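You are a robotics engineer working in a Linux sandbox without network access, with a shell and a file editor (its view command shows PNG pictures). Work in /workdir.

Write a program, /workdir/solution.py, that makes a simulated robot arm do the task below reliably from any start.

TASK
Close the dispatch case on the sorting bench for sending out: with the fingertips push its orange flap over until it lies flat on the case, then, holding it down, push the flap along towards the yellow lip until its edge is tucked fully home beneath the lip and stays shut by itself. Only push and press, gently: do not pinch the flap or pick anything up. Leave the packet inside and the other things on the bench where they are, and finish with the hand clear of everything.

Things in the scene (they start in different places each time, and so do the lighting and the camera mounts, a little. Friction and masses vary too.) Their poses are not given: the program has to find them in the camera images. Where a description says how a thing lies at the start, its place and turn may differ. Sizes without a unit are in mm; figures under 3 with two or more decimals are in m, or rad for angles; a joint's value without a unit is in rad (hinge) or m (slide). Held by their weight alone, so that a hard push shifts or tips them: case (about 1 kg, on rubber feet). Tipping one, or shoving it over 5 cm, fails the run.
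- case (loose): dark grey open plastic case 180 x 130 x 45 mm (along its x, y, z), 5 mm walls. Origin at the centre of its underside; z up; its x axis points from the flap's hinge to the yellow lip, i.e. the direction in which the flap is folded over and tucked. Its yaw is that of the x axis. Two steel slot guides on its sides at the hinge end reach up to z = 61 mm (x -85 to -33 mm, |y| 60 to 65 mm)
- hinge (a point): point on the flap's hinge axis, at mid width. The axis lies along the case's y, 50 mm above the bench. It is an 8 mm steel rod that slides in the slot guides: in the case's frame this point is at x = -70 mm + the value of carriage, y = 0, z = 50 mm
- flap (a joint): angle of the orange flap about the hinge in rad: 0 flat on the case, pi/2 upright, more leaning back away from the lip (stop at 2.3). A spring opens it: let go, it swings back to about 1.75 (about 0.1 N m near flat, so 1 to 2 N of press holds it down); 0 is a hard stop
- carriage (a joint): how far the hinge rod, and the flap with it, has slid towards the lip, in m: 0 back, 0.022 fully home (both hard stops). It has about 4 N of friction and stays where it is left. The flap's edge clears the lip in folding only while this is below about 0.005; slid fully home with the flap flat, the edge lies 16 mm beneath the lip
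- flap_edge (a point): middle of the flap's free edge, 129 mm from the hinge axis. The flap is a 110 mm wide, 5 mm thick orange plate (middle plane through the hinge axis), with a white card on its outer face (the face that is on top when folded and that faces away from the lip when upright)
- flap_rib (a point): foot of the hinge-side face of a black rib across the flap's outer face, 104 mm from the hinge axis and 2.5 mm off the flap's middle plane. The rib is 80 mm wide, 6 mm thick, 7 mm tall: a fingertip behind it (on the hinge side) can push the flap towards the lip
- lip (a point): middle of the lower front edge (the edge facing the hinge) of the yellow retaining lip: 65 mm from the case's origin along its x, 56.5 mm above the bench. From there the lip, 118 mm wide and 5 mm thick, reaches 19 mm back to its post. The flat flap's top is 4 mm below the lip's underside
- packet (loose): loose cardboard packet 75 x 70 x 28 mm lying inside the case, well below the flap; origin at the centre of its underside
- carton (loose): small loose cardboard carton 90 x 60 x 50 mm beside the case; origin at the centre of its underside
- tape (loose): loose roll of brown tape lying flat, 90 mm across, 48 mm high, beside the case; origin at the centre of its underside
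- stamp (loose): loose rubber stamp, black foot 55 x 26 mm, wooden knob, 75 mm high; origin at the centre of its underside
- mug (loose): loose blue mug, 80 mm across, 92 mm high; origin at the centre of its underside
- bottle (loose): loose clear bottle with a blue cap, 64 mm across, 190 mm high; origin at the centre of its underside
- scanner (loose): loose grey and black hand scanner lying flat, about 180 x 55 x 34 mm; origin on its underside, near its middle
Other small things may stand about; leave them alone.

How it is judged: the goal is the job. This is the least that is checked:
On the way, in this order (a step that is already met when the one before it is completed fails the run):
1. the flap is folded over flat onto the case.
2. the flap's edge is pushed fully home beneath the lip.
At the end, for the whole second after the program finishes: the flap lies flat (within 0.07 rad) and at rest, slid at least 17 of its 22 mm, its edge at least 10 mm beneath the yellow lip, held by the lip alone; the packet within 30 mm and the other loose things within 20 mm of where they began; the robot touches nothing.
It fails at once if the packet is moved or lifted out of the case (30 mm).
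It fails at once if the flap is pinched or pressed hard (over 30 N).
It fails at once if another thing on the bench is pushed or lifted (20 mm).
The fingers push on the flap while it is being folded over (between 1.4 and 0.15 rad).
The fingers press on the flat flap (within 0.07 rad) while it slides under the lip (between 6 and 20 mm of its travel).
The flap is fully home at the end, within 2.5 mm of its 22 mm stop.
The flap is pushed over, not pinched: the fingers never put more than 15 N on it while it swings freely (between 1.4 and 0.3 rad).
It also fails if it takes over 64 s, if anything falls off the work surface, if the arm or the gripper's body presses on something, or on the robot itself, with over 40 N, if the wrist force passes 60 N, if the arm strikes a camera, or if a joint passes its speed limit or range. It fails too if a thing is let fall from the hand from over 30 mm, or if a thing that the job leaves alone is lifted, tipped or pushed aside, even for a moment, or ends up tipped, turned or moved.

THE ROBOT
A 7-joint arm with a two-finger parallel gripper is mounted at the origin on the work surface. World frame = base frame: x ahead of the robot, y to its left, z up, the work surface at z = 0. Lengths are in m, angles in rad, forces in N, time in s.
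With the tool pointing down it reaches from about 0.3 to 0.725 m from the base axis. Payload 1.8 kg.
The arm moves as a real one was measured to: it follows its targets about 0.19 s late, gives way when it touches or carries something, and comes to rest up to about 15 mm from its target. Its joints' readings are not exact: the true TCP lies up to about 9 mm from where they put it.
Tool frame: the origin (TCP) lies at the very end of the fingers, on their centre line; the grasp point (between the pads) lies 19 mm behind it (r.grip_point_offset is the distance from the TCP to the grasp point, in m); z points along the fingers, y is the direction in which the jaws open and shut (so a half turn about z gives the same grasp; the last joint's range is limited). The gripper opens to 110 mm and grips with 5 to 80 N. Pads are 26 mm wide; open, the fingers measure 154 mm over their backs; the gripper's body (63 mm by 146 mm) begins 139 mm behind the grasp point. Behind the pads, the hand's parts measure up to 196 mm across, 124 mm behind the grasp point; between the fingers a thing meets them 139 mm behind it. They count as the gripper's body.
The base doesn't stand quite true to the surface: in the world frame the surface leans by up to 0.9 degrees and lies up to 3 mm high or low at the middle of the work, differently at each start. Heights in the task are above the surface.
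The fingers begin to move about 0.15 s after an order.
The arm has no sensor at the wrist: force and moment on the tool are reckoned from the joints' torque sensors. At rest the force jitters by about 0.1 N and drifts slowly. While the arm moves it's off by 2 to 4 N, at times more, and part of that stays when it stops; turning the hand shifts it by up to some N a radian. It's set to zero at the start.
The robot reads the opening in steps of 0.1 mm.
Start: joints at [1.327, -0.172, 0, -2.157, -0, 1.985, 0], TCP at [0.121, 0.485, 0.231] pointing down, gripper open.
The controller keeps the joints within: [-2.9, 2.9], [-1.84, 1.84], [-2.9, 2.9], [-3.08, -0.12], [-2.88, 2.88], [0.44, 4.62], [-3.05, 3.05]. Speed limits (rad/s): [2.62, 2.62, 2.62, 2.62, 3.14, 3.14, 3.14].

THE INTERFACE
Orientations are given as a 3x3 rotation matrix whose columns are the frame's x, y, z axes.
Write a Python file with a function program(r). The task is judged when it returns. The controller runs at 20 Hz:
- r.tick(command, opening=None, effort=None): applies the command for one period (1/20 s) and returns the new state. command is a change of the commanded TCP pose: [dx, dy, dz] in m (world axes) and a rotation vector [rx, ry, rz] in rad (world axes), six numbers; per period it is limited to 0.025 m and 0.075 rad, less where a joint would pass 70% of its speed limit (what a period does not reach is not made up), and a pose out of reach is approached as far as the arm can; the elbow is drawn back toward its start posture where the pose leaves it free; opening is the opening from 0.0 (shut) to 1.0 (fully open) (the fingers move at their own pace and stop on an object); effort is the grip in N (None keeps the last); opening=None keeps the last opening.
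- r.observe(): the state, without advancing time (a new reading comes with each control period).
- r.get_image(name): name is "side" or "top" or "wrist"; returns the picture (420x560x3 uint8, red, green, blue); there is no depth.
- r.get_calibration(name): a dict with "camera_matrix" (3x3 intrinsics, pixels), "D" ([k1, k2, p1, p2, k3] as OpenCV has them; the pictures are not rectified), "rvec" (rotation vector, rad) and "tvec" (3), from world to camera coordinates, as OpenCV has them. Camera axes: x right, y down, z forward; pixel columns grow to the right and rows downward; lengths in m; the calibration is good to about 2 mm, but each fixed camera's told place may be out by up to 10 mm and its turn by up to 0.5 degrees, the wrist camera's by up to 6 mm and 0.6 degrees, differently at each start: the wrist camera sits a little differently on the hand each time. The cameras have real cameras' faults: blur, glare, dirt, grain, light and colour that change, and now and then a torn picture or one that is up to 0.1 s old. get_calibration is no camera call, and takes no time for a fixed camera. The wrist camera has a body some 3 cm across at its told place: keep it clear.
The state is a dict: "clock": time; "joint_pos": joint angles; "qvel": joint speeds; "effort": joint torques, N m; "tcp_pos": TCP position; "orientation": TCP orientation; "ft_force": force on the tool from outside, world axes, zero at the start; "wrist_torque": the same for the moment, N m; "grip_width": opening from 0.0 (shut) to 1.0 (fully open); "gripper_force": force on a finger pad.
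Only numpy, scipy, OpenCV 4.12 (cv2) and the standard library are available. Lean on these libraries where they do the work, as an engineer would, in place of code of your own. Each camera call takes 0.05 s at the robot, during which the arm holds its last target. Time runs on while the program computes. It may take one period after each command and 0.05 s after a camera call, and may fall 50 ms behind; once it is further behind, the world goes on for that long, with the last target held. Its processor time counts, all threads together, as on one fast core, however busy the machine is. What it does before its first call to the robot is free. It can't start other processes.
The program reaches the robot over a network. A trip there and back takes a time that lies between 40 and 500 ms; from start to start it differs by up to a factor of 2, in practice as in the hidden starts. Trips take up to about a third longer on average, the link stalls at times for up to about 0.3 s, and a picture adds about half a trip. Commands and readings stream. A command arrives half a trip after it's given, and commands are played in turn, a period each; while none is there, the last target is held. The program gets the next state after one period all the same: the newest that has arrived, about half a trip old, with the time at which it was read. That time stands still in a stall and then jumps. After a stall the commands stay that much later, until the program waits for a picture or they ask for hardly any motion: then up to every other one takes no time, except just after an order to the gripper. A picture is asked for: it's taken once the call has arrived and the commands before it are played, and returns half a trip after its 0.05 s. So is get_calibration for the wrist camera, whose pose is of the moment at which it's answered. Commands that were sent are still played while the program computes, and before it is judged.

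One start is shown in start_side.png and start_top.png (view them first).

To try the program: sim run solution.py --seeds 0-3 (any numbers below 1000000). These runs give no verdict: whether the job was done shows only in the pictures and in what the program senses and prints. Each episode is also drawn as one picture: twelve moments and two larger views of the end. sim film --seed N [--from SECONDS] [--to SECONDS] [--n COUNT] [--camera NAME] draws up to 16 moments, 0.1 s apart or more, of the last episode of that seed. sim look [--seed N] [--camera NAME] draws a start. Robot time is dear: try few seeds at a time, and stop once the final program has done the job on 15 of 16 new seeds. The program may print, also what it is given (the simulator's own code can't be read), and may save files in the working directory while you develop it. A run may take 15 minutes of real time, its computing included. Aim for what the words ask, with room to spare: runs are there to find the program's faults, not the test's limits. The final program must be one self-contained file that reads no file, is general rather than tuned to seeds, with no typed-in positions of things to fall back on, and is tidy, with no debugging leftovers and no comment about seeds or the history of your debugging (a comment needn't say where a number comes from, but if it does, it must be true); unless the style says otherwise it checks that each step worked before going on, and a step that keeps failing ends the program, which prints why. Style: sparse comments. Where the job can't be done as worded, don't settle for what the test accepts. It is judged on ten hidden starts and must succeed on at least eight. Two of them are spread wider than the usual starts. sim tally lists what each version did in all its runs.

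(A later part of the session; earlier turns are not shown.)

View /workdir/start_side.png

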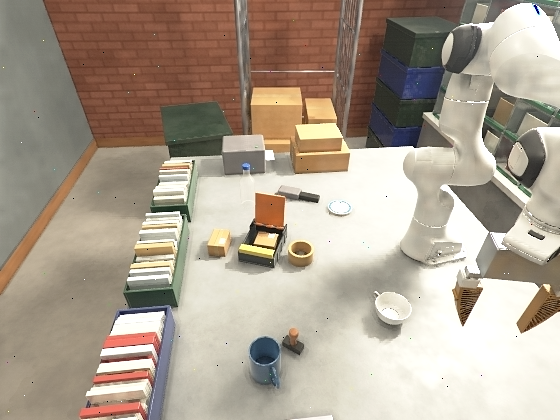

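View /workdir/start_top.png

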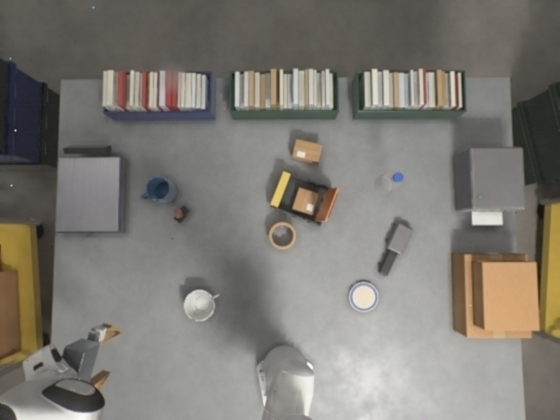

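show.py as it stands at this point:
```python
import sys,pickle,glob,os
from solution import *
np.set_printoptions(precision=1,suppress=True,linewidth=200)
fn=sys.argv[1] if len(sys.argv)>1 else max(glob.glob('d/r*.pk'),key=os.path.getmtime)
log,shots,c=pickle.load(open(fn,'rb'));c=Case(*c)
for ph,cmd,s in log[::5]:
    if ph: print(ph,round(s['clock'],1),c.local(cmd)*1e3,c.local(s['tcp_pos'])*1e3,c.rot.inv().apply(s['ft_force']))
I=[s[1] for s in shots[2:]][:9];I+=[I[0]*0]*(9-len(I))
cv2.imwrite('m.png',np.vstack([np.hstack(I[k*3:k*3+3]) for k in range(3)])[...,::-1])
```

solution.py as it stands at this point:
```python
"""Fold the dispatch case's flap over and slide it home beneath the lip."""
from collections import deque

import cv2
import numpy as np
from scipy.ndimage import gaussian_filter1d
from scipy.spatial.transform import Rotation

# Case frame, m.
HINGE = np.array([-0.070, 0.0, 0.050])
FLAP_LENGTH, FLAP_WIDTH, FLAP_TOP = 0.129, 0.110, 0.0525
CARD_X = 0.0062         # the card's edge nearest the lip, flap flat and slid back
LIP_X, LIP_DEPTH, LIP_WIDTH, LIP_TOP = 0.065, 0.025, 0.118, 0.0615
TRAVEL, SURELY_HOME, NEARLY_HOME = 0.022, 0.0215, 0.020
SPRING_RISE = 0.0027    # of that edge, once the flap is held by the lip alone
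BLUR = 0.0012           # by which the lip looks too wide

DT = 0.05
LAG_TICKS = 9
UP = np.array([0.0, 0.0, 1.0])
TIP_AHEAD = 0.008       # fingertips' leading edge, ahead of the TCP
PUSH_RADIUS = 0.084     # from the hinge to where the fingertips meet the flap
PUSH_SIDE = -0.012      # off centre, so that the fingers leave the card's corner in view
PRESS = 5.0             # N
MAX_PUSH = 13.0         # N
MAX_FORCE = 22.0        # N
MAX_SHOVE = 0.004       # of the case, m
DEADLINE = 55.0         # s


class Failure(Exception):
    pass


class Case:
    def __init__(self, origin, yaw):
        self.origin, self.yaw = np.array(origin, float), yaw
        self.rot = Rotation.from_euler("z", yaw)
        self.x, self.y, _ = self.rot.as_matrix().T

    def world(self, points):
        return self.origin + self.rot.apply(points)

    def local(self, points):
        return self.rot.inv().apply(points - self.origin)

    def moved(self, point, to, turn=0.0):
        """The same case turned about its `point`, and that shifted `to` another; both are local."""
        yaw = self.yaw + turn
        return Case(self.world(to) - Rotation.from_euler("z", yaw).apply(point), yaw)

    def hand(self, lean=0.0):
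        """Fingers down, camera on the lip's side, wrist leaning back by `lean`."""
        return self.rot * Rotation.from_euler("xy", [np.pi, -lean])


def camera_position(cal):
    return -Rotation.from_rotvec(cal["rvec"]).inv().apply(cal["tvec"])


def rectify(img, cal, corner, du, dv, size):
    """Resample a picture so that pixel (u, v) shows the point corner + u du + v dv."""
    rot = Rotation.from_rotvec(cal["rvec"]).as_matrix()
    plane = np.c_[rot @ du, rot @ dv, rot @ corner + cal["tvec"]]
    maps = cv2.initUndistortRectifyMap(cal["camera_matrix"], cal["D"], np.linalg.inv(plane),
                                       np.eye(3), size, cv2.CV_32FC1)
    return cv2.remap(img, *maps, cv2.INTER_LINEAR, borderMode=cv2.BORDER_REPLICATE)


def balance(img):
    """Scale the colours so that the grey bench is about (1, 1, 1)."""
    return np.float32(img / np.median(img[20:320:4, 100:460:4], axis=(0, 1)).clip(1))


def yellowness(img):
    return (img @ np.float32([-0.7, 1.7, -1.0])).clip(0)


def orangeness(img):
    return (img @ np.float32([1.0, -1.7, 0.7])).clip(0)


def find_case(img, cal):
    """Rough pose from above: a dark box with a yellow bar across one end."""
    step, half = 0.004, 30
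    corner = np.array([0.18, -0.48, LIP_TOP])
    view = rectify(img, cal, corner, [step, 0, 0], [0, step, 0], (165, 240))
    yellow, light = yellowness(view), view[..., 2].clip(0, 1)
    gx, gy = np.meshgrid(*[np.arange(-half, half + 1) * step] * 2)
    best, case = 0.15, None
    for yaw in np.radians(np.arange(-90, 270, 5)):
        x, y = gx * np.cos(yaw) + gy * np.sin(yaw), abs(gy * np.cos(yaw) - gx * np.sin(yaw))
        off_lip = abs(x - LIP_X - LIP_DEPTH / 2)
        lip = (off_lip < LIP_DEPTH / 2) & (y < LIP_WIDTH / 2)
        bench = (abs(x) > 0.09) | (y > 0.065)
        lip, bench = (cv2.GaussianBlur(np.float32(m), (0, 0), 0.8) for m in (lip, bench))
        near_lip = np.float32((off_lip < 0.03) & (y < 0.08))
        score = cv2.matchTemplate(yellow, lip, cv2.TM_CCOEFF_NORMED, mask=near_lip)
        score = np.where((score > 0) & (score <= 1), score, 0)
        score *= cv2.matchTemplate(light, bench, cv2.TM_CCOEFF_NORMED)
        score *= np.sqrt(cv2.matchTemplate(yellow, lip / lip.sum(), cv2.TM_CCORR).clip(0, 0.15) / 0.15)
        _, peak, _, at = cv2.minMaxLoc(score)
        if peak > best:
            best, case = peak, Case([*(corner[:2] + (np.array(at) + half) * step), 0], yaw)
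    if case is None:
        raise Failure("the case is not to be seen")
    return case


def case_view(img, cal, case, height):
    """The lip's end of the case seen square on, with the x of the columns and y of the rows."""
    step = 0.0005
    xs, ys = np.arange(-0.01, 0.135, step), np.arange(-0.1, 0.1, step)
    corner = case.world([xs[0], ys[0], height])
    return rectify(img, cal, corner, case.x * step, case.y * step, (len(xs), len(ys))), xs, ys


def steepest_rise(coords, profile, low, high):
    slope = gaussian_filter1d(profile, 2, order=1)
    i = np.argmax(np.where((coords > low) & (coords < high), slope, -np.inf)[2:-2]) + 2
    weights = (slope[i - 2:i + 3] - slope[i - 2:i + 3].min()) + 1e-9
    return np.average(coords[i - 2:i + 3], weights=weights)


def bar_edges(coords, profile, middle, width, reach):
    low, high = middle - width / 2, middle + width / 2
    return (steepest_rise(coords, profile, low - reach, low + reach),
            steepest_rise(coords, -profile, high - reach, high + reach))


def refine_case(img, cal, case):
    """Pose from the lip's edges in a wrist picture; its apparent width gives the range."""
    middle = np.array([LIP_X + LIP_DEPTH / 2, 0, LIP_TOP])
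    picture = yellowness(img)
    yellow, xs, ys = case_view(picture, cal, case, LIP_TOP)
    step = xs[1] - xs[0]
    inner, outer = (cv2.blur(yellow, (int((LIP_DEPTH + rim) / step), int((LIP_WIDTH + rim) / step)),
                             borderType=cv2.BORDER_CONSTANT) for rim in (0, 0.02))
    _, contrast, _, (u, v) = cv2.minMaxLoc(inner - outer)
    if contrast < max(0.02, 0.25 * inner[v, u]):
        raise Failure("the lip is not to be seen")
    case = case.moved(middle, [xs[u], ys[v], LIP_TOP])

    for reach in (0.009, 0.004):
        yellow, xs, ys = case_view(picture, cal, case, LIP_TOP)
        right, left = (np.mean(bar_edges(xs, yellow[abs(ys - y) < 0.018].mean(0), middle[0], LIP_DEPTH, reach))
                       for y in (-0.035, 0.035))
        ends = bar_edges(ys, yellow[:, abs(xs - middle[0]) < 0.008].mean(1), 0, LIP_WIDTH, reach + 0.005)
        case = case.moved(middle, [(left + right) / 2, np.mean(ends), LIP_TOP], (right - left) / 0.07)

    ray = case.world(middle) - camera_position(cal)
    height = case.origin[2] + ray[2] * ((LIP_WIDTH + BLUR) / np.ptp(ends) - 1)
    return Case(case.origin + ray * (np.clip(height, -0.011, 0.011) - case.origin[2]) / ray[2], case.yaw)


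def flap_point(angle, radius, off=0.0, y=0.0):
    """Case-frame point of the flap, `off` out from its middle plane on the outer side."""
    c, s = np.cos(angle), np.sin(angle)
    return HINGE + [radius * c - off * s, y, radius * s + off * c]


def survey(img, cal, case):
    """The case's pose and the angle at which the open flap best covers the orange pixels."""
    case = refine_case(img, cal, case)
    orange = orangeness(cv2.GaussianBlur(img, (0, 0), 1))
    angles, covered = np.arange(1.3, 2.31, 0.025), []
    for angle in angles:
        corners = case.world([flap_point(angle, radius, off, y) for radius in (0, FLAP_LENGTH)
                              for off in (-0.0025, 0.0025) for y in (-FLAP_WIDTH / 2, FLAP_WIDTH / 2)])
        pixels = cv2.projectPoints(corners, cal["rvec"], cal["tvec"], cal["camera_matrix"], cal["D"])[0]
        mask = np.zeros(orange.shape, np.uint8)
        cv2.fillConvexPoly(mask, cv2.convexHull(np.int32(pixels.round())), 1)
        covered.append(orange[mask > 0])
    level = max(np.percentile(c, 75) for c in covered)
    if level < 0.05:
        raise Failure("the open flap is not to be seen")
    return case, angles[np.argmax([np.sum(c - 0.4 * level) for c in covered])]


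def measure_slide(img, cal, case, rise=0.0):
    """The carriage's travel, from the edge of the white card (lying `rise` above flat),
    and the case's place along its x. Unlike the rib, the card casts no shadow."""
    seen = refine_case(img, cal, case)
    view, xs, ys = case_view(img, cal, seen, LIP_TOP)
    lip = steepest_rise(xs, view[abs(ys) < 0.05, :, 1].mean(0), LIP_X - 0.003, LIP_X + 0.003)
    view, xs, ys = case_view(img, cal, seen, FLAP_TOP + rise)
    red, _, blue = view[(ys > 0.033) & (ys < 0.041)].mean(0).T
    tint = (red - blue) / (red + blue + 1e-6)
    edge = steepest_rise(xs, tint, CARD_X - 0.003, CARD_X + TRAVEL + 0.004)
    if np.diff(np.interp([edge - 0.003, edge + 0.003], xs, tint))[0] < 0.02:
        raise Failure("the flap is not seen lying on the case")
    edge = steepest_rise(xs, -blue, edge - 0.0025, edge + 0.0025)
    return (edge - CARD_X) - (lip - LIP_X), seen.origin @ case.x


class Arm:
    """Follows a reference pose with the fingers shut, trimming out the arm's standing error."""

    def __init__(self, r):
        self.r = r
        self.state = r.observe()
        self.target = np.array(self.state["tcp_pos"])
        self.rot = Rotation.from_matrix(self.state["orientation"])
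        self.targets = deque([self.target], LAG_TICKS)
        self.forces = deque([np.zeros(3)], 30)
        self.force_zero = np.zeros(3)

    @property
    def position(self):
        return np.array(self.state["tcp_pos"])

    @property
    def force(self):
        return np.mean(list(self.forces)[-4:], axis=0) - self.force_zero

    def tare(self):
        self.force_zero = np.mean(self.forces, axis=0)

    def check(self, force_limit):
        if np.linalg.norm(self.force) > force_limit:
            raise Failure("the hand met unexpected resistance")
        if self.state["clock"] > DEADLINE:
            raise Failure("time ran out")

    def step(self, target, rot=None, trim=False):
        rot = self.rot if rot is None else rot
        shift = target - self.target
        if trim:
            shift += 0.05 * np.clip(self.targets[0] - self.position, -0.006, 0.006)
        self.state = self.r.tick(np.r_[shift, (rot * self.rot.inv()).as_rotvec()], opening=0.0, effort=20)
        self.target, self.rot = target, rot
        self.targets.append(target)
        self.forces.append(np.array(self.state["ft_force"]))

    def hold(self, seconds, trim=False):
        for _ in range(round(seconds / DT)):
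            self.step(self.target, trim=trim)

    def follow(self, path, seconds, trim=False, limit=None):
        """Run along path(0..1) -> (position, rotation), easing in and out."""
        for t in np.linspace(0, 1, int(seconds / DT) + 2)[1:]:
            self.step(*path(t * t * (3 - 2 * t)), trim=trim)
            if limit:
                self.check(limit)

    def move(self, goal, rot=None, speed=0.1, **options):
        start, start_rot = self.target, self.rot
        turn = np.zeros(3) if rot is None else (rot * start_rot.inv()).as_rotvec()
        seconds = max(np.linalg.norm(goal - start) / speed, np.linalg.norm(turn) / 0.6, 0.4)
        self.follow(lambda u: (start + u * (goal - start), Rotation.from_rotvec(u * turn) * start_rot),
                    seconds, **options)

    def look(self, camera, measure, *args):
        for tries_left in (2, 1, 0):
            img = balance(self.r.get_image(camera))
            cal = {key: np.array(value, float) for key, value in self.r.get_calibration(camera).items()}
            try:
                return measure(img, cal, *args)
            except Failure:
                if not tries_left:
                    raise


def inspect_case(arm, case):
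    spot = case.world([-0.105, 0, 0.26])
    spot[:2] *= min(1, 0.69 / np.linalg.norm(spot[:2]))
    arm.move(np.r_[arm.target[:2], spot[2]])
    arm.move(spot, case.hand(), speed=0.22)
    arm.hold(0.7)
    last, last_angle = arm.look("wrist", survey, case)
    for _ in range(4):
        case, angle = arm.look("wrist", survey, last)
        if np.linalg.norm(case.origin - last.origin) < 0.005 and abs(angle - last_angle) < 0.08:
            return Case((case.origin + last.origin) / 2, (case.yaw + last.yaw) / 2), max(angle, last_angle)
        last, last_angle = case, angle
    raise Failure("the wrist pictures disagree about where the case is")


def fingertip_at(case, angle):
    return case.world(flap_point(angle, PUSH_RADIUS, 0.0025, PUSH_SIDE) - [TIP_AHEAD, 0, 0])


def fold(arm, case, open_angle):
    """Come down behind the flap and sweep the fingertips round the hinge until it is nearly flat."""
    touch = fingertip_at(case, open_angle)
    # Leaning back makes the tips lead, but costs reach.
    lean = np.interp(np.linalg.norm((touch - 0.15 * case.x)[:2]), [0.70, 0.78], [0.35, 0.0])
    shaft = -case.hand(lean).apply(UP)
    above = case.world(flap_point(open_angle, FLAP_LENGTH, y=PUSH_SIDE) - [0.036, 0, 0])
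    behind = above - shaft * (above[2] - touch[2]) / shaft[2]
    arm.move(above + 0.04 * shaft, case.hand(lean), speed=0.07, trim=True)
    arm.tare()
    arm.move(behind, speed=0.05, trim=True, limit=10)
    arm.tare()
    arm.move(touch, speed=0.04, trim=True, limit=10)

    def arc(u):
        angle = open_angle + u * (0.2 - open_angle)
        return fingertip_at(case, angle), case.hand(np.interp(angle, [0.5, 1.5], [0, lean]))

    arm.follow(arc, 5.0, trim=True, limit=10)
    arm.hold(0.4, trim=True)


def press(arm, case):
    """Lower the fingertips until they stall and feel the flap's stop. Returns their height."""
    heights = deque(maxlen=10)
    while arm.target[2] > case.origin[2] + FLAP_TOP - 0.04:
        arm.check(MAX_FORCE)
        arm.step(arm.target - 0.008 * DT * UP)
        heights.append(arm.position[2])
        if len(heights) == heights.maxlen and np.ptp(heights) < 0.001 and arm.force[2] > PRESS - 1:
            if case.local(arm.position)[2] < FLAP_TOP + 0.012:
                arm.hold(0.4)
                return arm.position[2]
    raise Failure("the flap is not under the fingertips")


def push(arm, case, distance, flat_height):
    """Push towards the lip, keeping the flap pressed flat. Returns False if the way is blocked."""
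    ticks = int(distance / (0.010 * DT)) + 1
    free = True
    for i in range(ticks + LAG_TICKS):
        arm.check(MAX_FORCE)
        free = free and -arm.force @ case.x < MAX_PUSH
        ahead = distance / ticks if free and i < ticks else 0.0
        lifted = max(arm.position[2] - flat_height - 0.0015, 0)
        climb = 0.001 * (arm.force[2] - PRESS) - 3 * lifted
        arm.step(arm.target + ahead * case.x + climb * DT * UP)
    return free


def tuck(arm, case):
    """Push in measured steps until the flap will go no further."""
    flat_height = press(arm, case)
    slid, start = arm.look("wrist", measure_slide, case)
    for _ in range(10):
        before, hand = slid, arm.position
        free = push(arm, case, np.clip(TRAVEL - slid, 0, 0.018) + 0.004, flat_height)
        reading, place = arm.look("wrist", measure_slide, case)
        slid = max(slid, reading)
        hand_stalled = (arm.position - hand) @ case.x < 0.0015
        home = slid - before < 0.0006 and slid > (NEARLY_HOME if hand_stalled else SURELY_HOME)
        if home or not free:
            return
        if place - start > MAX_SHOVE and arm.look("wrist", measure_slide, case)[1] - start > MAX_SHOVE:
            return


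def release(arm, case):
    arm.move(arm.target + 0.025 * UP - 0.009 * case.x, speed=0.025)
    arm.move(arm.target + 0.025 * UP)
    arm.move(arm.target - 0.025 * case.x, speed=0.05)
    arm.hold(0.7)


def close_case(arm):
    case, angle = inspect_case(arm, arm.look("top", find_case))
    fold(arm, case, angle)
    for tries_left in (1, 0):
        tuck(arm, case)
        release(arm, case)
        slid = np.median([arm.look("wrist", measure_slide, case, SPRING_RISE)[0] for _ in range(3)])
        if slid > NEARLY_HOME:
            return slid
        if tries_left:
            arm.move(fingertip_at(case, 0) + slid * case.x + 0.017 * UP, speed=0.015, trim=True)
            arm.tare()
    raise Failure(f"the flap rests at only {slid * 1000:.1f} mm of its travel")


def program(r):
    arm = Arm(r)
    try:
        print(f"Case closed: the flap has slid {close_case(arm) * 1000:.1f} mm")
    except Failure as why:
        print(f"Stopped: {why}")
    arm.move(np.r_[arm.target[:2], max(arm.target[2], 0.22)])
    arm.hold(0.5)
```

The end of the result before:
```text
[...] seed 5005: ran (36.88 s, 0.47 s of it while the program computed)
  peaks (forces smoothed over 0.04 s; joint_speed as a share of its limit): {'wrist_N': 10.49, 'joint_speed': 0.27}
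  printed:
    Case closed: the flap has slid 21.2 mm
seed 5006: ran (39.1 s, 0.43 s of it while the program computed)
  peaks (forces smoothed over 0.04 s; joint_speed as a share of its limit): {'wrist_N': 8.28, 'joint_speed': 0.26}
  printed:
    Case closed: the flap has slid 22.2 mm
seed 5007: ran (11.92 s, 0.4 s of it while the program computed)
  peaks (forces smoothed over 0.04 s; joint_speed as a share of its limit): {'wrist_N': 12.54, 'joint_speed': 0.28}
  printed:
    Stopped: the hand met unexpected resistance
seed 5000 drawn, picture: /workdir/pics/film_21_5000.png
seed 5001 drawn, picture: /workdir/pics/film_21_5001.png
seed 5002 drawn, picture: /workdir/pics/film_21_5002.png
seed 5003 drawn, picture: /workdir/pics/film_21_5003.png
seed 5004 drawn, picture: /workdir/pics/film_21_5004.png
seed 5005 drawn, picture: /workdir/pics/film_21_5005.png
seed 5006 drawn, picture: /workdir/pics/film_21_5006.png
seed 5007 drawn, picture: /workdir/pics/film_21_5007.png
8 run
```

```bash
cd /workdir; cp $(sim film --seed 5007 --from 5.5 --to 11.5 --n 16 --camera wrist | awk '{print $NF}') f.png
```

View /workdir/f.png

View /workdir/pics/film_21_5007.png

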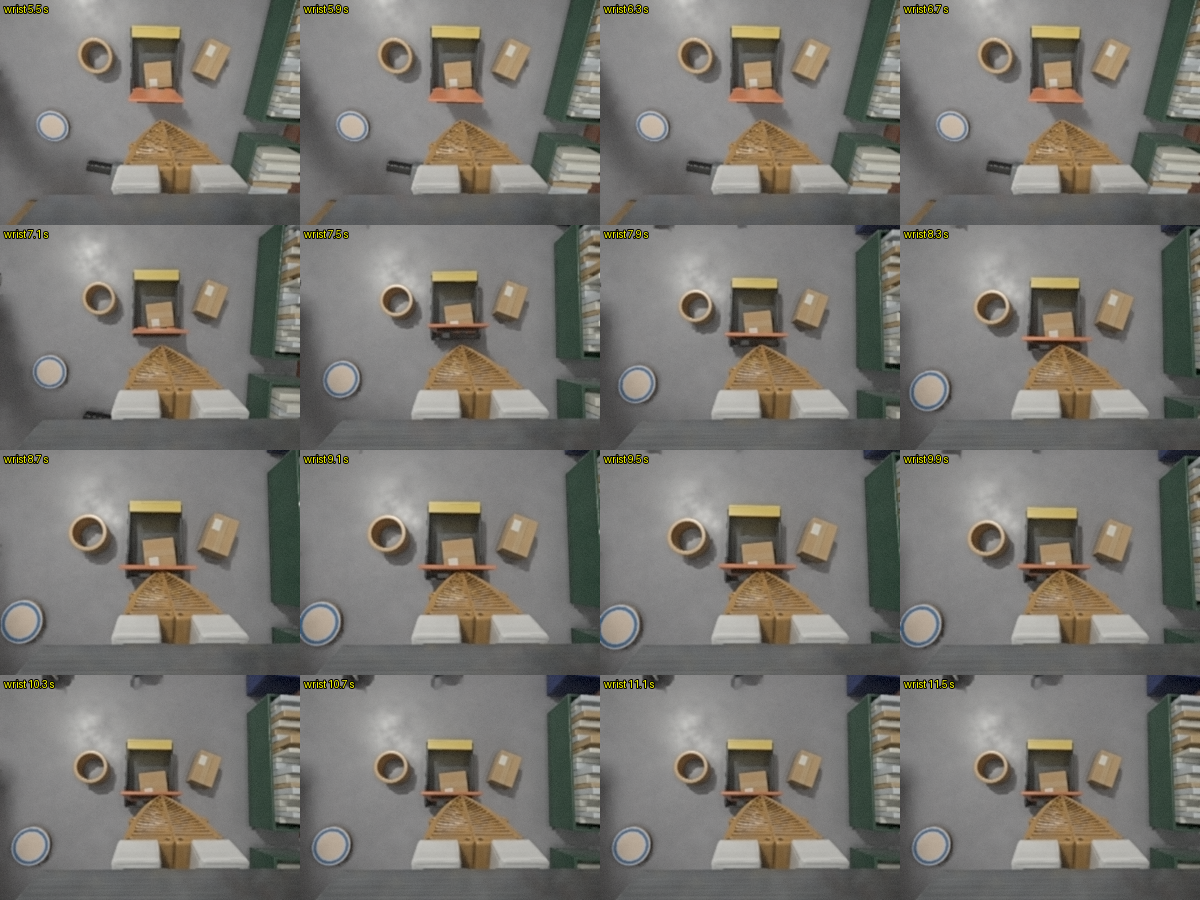

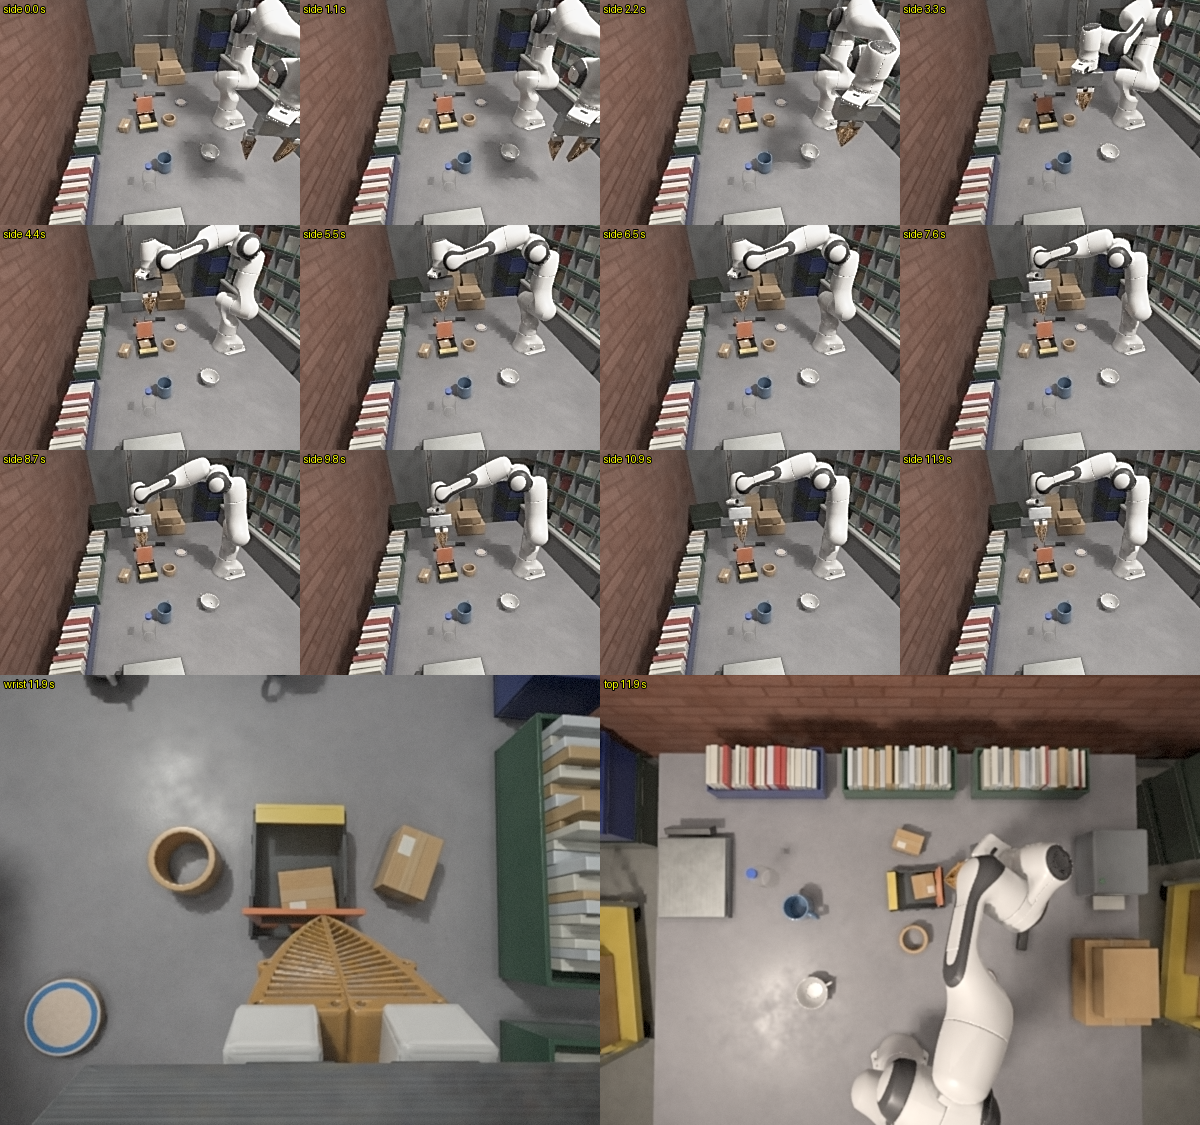

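```bash
cd /workdir; python3 - <<'E'
s=open('solution.py').read()
a=s.index("def fold"); b=s.index("    arm.tare()\n    arm.move(touch")
s=s[:a]+'''def get_behind(arm, case, angle, lean):
    """Come down parallel to the open flap, further back if the fingers catch on it."""
    for gap in (0.043, 0.058):
        above, behind = (case.world(flap_point(angle, radius, y=PUSH_SIDE) - [gap, 0, 0])
                         for radius in (FLAP_LENGTH + 0.04, PUSH_RADIUS))
        arm.move(above, case.hand(lean), speed=0.07)
        arm.hold(1.0, trim=True)
        arm.tare()
        try:
            arm.move(behind, speed=0.04, trim=True, limit=8)
            return
        except Failure:
            continue
    raise Failure("the fingers cannot get behind the flap")


def fold(arm, case, open_angle):
    """Sweep the fingertips round the hinge until the flap is nearly flat."""
    touch = fingertip_at(case, open_angle)
    # Leaning back makes the tips lead, but costs reach.
    lean = np.interp(np.linalg.norm((touch - 0.15 * case.x)[:2]), [0.70, 0.78], [0.35, 0.0])
    get_behind(arm, case, open_angle, lean)
'''+s[b:]
open('solution.py','w').write(s)
E
cat solution.py wrap.py > dev.py; sim run dev.py --seeds 5007; python3 show.py | head -32; sim run solution.py --seeds 142;  cp $(sim film --seed 142 --from 7 --to 15 --n 12 --camera wrist | awk '{print $NF}') f.png; cp $(sim film --seed 142 --from 0 --to 40 --n 4 --camera top | awk '{print $NF}') g.png
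```

View /workdir/g.png

```text
seed 5007: ran (37.5 s, 0.46 s of it while the program computed)
  peaks (forces smoothed over 0.04 s; joint_speed as a share of its limit): {'wrist_N': 8.91, 'joint_speed': 0.27}
  printed:
    0.7 find_case [544. -56.   0.] 95.0 
    5.9 survey [534.8 -60.8   6.3] 93.3 ang 1.50 
    6.4 survey [534.7 -60.7   4.8] 93.3 ang 1.50 
    16.4 fold None p [ 8.  -7.9 68. ] F [ 0.7 -0.5  2.4]
    19.6 press 57.0 p [ 5.7 -8.9 51.5] F [0.6 1.1 5.9]
    20.2 measure_slide 2.7 case at [ 2.7 -2.9 -3.3]
    22.9 push True p [ 17.1 -13.2  51.4] F [-0.7  3.   4.3]
    23.4 measure_slide 2.6 case at [ 3.  -3.1 -3.3]
    26.1 push True p [ 36.2 -15.3  50.7] F [-3.6  2.6  7.8]
    26.6 measure_slide 12.9 case at [ 3.7 -3.5 -3.1]
    28.3 push True p [ 46.1 -15.4  51. ] F [-3.9  2.3  5.6]
    28.8 measure_slide 22.5 case at [ 4.2 -3.5 -3.1]
    29.7 push True p [ 48.7 -15.6  51.1] F [-6.2 -0.7  3.6]
    30.2 measure_slide 22.6 case at [ 7.2 -4.  -3.1]
    33.0 release None p [ 27.7 -15.3  92.4] F [ 0.9  0.6 -1.7]
    33.5 measure_slide 22.9 case at [ 6.  -3.7 -3.4]
    33.9 measure_slide 22.8 case at [ 6.  -3.7 -3.6]
    34.4 measure_slide 23.1 case at [ 5.9 -3.7 -3. ]
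    Case closed: the flap has slid 22.9 mm
    d/r656287_47378.pk
seed 5007 drawn, picture: /workdir/pics/film_22_5007.png
1 run
fold 6.5 [-100.7  -12.5  251.8] [-102.8  -12.8  251.9] [ 2.   1.2 -0.6]
fold 6.8 [-100.9  -12.2  232.1] [-102.3  -13.   251.6] [ 2.3 -0.4 -0.7]
fold 7.0 [-101.   -12.   218.6] [-96.5  -9.1 242.7] [ 2.6 -1.   0.9]
fold 7.2 [-101.4  -13.3  219.2] [-105.8   -3.1  221.4] [-0.5  0.5  0.1]
fold 7.5 [-100.   -14.8  220.4] [-109.6   -8.5  210.8] [-0.1  1.3  1. ]
fold 7.7 [-98.9 -14.9 221.7] [-102.8  -15.3  214.9] [ 0.7  0.5 -0.7]
fold 8.0 [-98.6 -13.8 222.4] [-101.3  -17.7  216.4] [ 1.5 -0.3 -0.1]
fold 8.2 [-98.9 -12.3 219.8] [-100.   -18.8  216.6] [ 1.7 -0.   0.2]
fold 8.5 [-99.9 -10.8 211.9] [-99.1 -19.2 216.4] [1.2 0.5 0.7]
fold 8.7 [-101.4   -9.2  199.8] [-99.  -18.8 215.9] [1.5 0.8 0.3]
fold 9.0 [-103.1   -7.9  184.3] [-98.1 -14.  210.7] [ 0.9 -0.7  1.5]
fold 9.2 [-105.3   -8.   168.1] [-98.  -10.1 199.8] [ 0.9  0.3 -0.7]
fold 9.5 [-107.5   -8.6  153. ] [-99.4  -9.2 182.8] [ 0.3 -0.6 -0.8]
fold 9.8 [-109.4   -9.2  140.7] [-101.5   -9.4  166.2] [ 1.5 -0.3 -0.1]
fold 10.0 [-110.7   -9.9  132.7] [-103.6   -9.9  151.9] [ 0.9 -0.8  0.7]
fold 10.2 [-110.   -10.3  130.6] [-105.2  -10.4  141. ] [ 1.6  0.6 -3.3]
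fold 10.5 [-99.6 -10.7 130.1] [-106.1  -10.9  135.4] [0.4 0.4 0.3]
fold 10.8 [-86.  -10.9 130. ] [-103.2  -12.3  133.6] [ 1.4 -0.5 -0.3]
fold 11.0 [-78.8 -10.5 130.4] [-92.6 -15.4 129.7] [-1.2  0.5 -0.7]
fold 11.2 [-77.3  -9.5 131.7] [-80.6 -16.6 127.9] [2.2 0.9 0.1]
fold 11.5 [-74.2  -8.4 132.9] [-76.9 -15.8 129.4] [2.  0.5 0.4]
fold 11.6 [-70.1  -7.5 133.6] [-76.4 -15.3 130.1] [ 2.3  1.3 -0.1]
fold 12.0 [-64.7  -6.8 133.7] [-72.4 -14.  131.9] [ 2.6  0.5 -1. ]
fold 12.2 [-58.4  -6.4 132.9] [-71.4 -13.6 132.2] [ 0.5 -0.  -2.2]
fold 12.5 [-50.8  -6.  131.3] [-67.1 -13.4 132.3] [-0.3 -0.8 -0.3]
fold 12.8 [-42.7  -5.7 128.7] [-61.8 -12.8 132.2] [-0.4 -0.2 -0.5]
fold 13.0 [-34.4  -5.5 125.1] [-54.5 -12.8 130.9] [ 0.1 -0.2  0.9]
fold 13.2 [-26.4  -5.3 120.5] [-46.3 -12.7 128.7] [ 0.1 -1.2  0.1]
fold 13.5 [-19.1  -5.1 115. ] [-38.  -12.6 125.5] [ 0.2 -0.5 -0.1]
fold 13.8 [-12.6  -5.  108.8] [-29.7 -12.4 121.3] [ 0.1 -0.1  1.5]
fold 14.0 [ -7.1  -4.9 102.2] [-22.  -12.1 116.2] [0.5 0.4 0.8]
fold 14.2 [-2.7 -4.9 95.4] [-15.1 -11.8 110.4] [ 1.7  0.3 -0.7]
seed 142: ran (41.43 s, 0.45 s of it while the program computed)
  peaks (forces smoothed over 0.04 s; joint_speed as a share of its limit): {'wrist_N': 11.36, 'joint_speed': 0.31}
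  printed:
    Case closed: the flap has slid 21.3 mm
seed 142 drawn, picture: /workdir/pics/film_23_142.png
1 run
```

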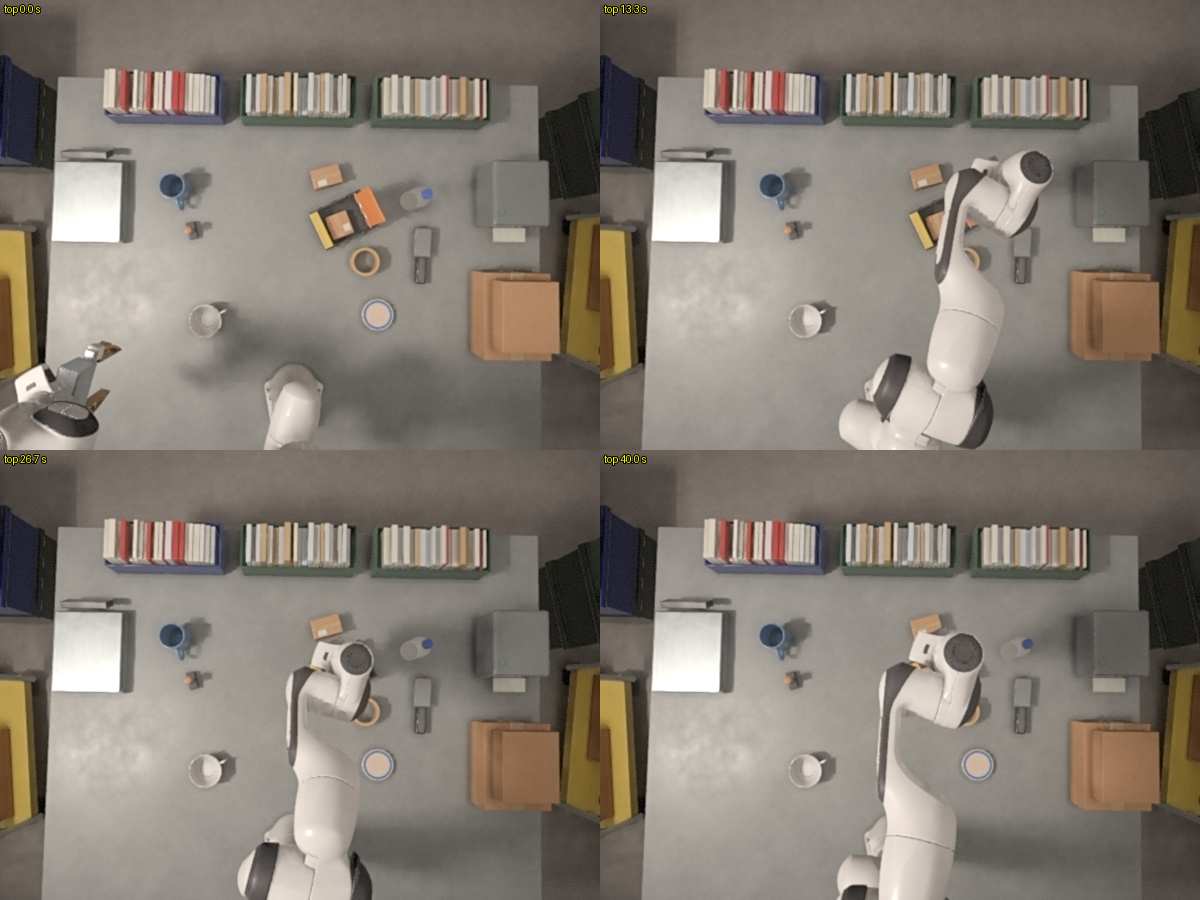

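```bash
cd /workdir; python3 - <<'E'
s=open('solution.py').read()
a="        free = push(arm, case, np.clip(TRAVEL - slid, 0, 0.018) + 0.004, flat_height)\n"
assert a in s
s=s.replace(a,"""        distance = 0.002 if slid > SURELY_HOME else min(TRAVEL - slid + 0.004, TRAVEL)
        free = push(arm, case, distance, flat_height)
""")
open('solution.py','w').write(s)
E
sim run solution.py --seeds 6000-6007 | grep -v -e printed: -e drawn
```

```text
seed 6000: ran (37.33 s, 0.42 s of it while the program computed)
  peaks (forces smoothed over 0.04 s; joint_speed as a share of its limit): {'wrist_N': 9.08, 'joint_speed': 0.29}
    Case closed: the flap has slid 21.4 mm
seed 6001: ran (36.82 s, 0.42 s of it while the program computed)
  peaks (forces smoothed over 0.04 s; joint_speed as a share of its limit): {'wrist_N': 9.85, 'joint_speed': 0.28}
    Case closed: the flap has slid 21.7 mm
seed 6002: ran (38.35 s, 0.42 s of it while the program computed)
  peaks (forces smoothed over 0.04 s; joint_speed as a share of its limit): {'wrist_N': 8.54, 'joint_speed': 0.26}
    Case closed: the flap has slid 22.2 mm
seed 6003: ran (41.11 s, 0.41 s of it while the program computed)
  peaks (forces smoothed over 0.04 s; joint_speed as a share of its limit): {'wrist_N': 7.61, 'joint_speed': 0.29}
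    Case closed: the flap has slid 20.8 mm
seed 6004: ran (38.05 s, 0.43 s of it while the program computed)
  peaks (forces smoothed over 0.04 s; joint_speed as a share of its limit): {'wrist_N': 7.93, 'joint_speed': 0.3}
    Case closed: the flap has slid 21.9 mm
seed 6005: ran (37.76 s, 0.43 s of it while the program computed)
  peaks (forces smoothed over 0.04 s; joint_speed as a share of its limit): {'wrist_N': 7.56, 'joint_speed': 0.27}
    Case closed: the flap has slid 22.1 mm
seed 6006: ran (37.43 s, 0.47 s of it while the program computed)
  peaks (forces smoothed over 0.04 s; joint_speed as a share of its limit): {'wrist_N': 8.14, 'joint_speed': 0.28}
    Case closed: the flap has slid 21.8 mm
seed 6007: ran (40.5 s, 0.45 s of it while the program computed)
  peaks (forces smoothed over 0.04 s; joint_speed as a share of its limit): {'wrist_N': 9.1, 'joint_speed': 0.26}
    Case closed: the flap has slid 21.7 mm
8 run
```

```bash
cd /workdir; sim run solution.py --seeds 6008-6015 | grep -v -e printed: -e drawn; python3 - <<'E'
import cv2,glob,numpy as np,subprocess
W=[];D=[]
for s in range(6000,6016):
    im=cv2.imread(glob.glob(f'pics/film_*_{s}.png')[0]);w=cv2.resize(im[830:1000,220:420],None,fx=2,fy=2);cv2.putText(w,str(s),(5,20),0,.7,(0,0,255),2);W.append(w)
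    f=subprocess.run(f'sim film --seed {s} --n 4 --camera side',shell=True,capture_output=True,text=True).stdout.split()[-1]
    t=cv2.imread(f);a=t[150:450,150:480];b=t[600:900,750:1080]
    g=lambda x:cv2.cvtColor(x,6)
    D.append(cv2.resize(np.dstack([g(a),g(a),g(b)]),None,fx=1.25,fy=1.25))
for n,T in(('m.png',W),('g.png',D)): cv2.imwrite(n,np.vstack([np.hstack(T[k:k+4]) for k in range(0,16,4)]))
E
sim tally
```

View /workdir/m.png

View /workdir/g.png

```text
seed 6008: ran (37.53 s, 0.43 s of it while the program computed)
  peaks (forces smoothed over 0.04 s; joint_speed as a share of its limit): {'wrist_N': 7.74, 'joint_speed': 0.28}
    Case closed: the flap has slid 21.9 mm
seed 6009: ran (38.57 s, 0.43 s of it while the program computed)
  peaks (forces smoothed over 0.04 s; joint_speed as a share of its limit): {'wrist_N': 10.51, 'joint_speed': 0.3}
    Case closed: the flap has slid 21.6 mm
seed 6010: ran (38.16 s, 0.43 s of it while the program computed)
  peaks (forces smoothed over 0.04 s; joint_speed as a share of its limit): {'wrist_N': 10.05, 'joint_speed': 0.25}
    Case closed: the flap has slid 21.2 mm
seed 6011: ran (40.57 s, 0.44 s of it while the program computed)
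  peaks (forces smoothed over 0.04 s; joint_speed as a share of its limit): {'wrist_N': 8.78, 'joint_speed': 0.21}
    Case closed: the flap has slid 22.3 mm
seed 6012: ran (39.68 s, 0.45 s of it while the program computed)
  peaks (forces smoothed over 0.04 s; joint_speed as a share of its limit): {'wrist_N': 10.05, 'joint_speed': 0.23}
    Case closed: the flap has slid 21.3 mm
seed 6013: ran (36.89 s, 0.43 s of it while the program computed)
  peaks (forces smoothed over 0.04 s; joint_speed as a share of its limit): {'wrist_N': 8.0, 'joint_speed': 0.24}
    Case closed: the flap has slid 21.6 mm
seed 6014: ran (38.14 s, 0.39 s of it while the program computed)
  peaks (forces smoothed over 0.04 s; joint_speed as a share of its limit): {'wrist_N': 9.06, 'joint_speed': 0.28}
    Case closed: the flap has slid 22.0 mm
seed 6015: ran (37.73 s, 0.42 s of it while the program computed)
  peaks (forces smoothed over 0.04 s; joint_speed as a share of its limit): {'wrist_N': 10.72, 'joint_speed': 0.23}
    Case closed: the flap has slid 22.2 mm
8 run
version 1, probe.py: 1 runs, on seeds 0; peak wrist force 0 N, highest fall 0 mm, largest shift of a thing to be left alone 0 mm
version 2, probe.py: 1 runs, on seeds 0; peak wrist force 1 N, highest fall 0 mm, largest shift of a thing to be left alone 0 mm
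version 3, dev.py: 1 runs, on seeds 0; peak wrist force 11 N, highest fall 0 mm, largest shift of a thing to be left alone 0 mm
version 4, dev.py: 4 runs, on seeds 8,11,25,31; peak wrist force 9 N, highest fall 0 mm, largest shift of a thing to be left alone 0 mm
version 5, dev.py: 3 runs, on seeds 142,160,168; peak wrist force 11 N, highest fall 0 mm, largest shift of a thing to be left alone 11 mm
version 6, dev.py: 2 runs, on seeds 142,168; peak wrist force 11 N, highest fall 0 mm, largest shift of a thing to be left alone 1 mm
version 7, inj.py: 1 runs, on seeds 25; peak wrist force 8 N, highest fall 0 mm, largest shift of a thing to be left alone 0 mm
version 8, solution.py: 8 runs, on seeds 5000-5007; peak wrist force 12 N, highest fall 0 mm, largest shift of a thing to be left alone 4 mm
version 9, dev.py: 1 runs, on seeds 5007; peak wrist force 9 N, highest fall 0 mm, largest shift of a thing to be left alone 3 mm
version 10, solution.py: 1 runs, on seeds 142; peak wrist force 11 N, highest fall 0 mm, largest shift of a thing to be left alone 0 mm
version 11, solution.py as it stands: 16 runs, on seeds 6000-6015; peak wrist force 11 N, highest fall 0 mm, largest shift of a thing to be left alone 5 mm
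```

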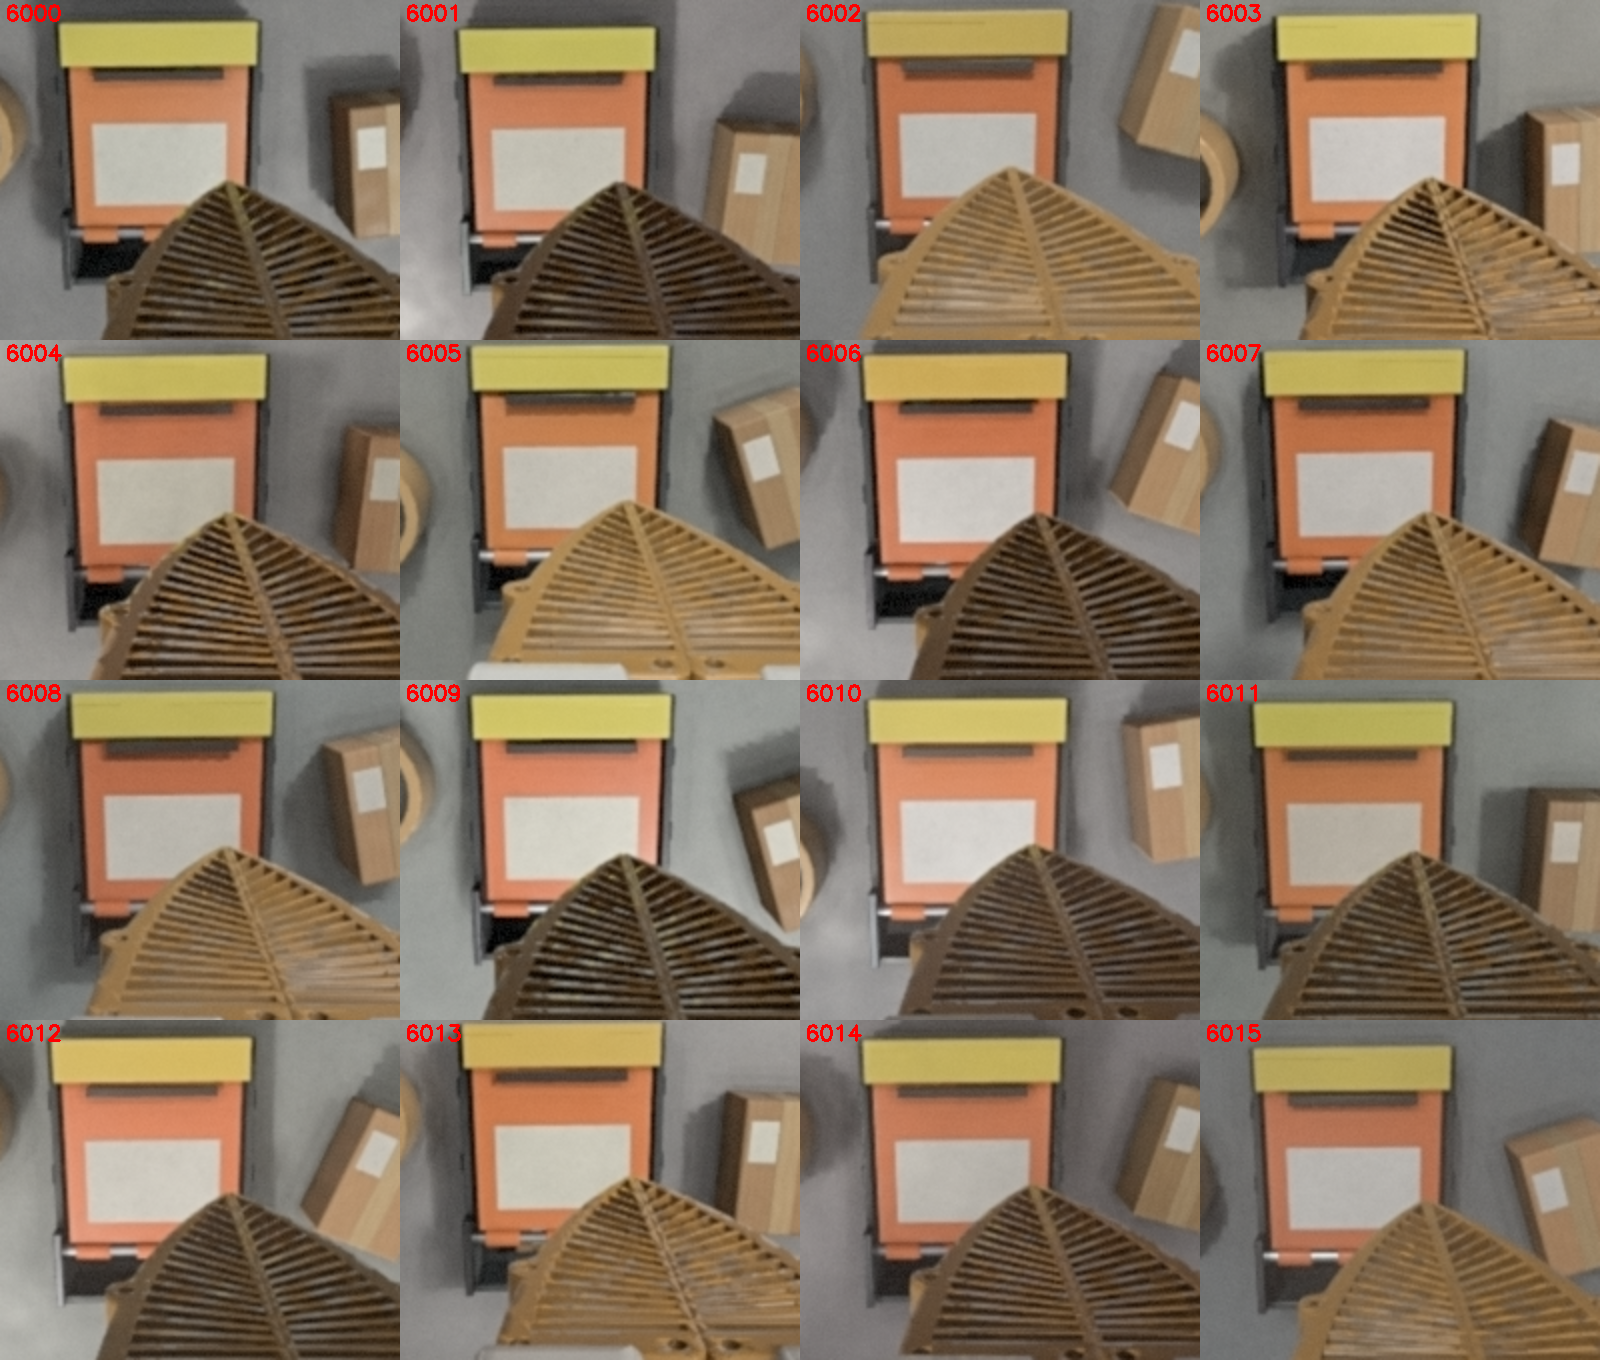

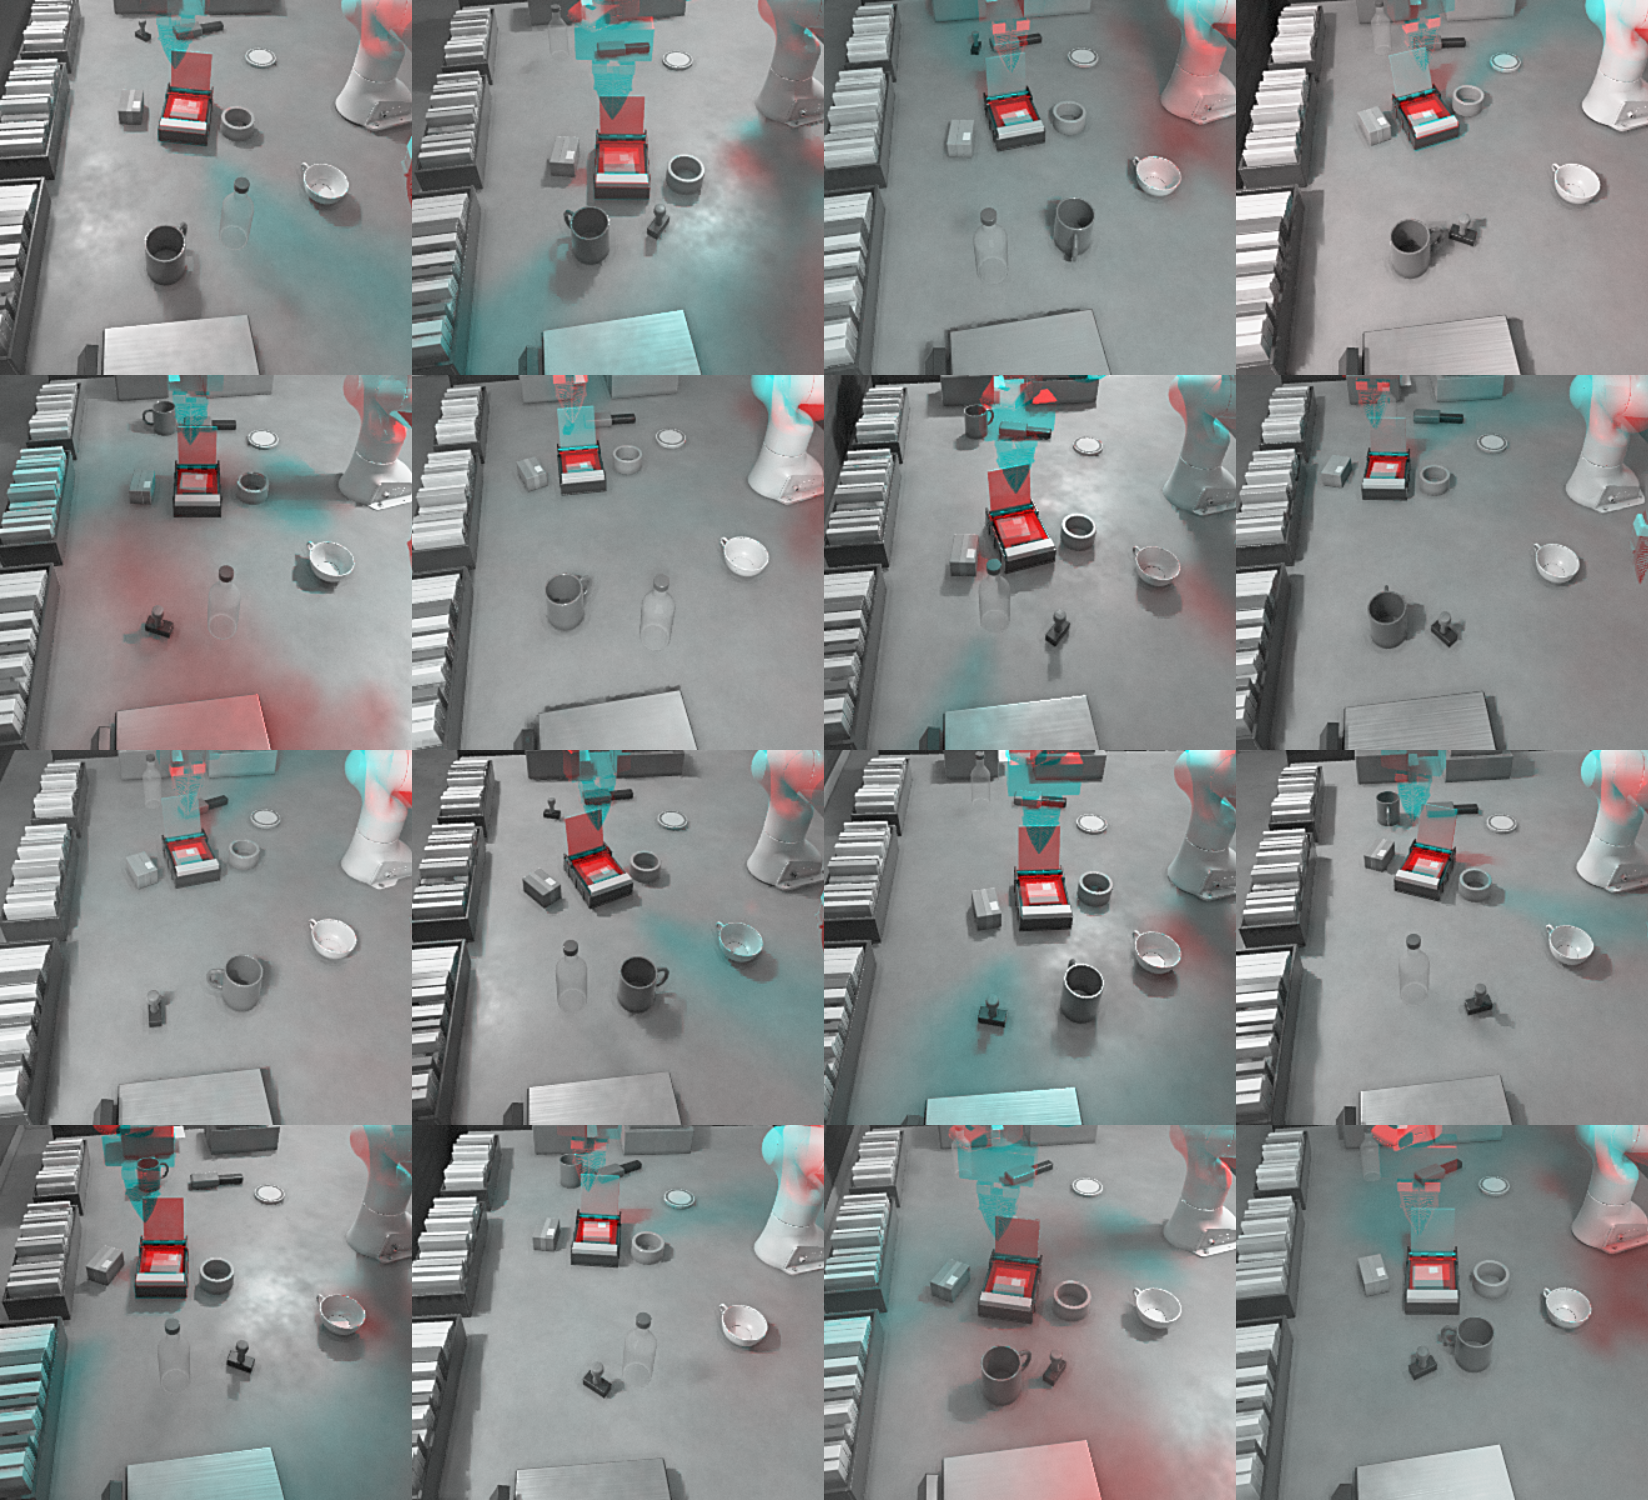

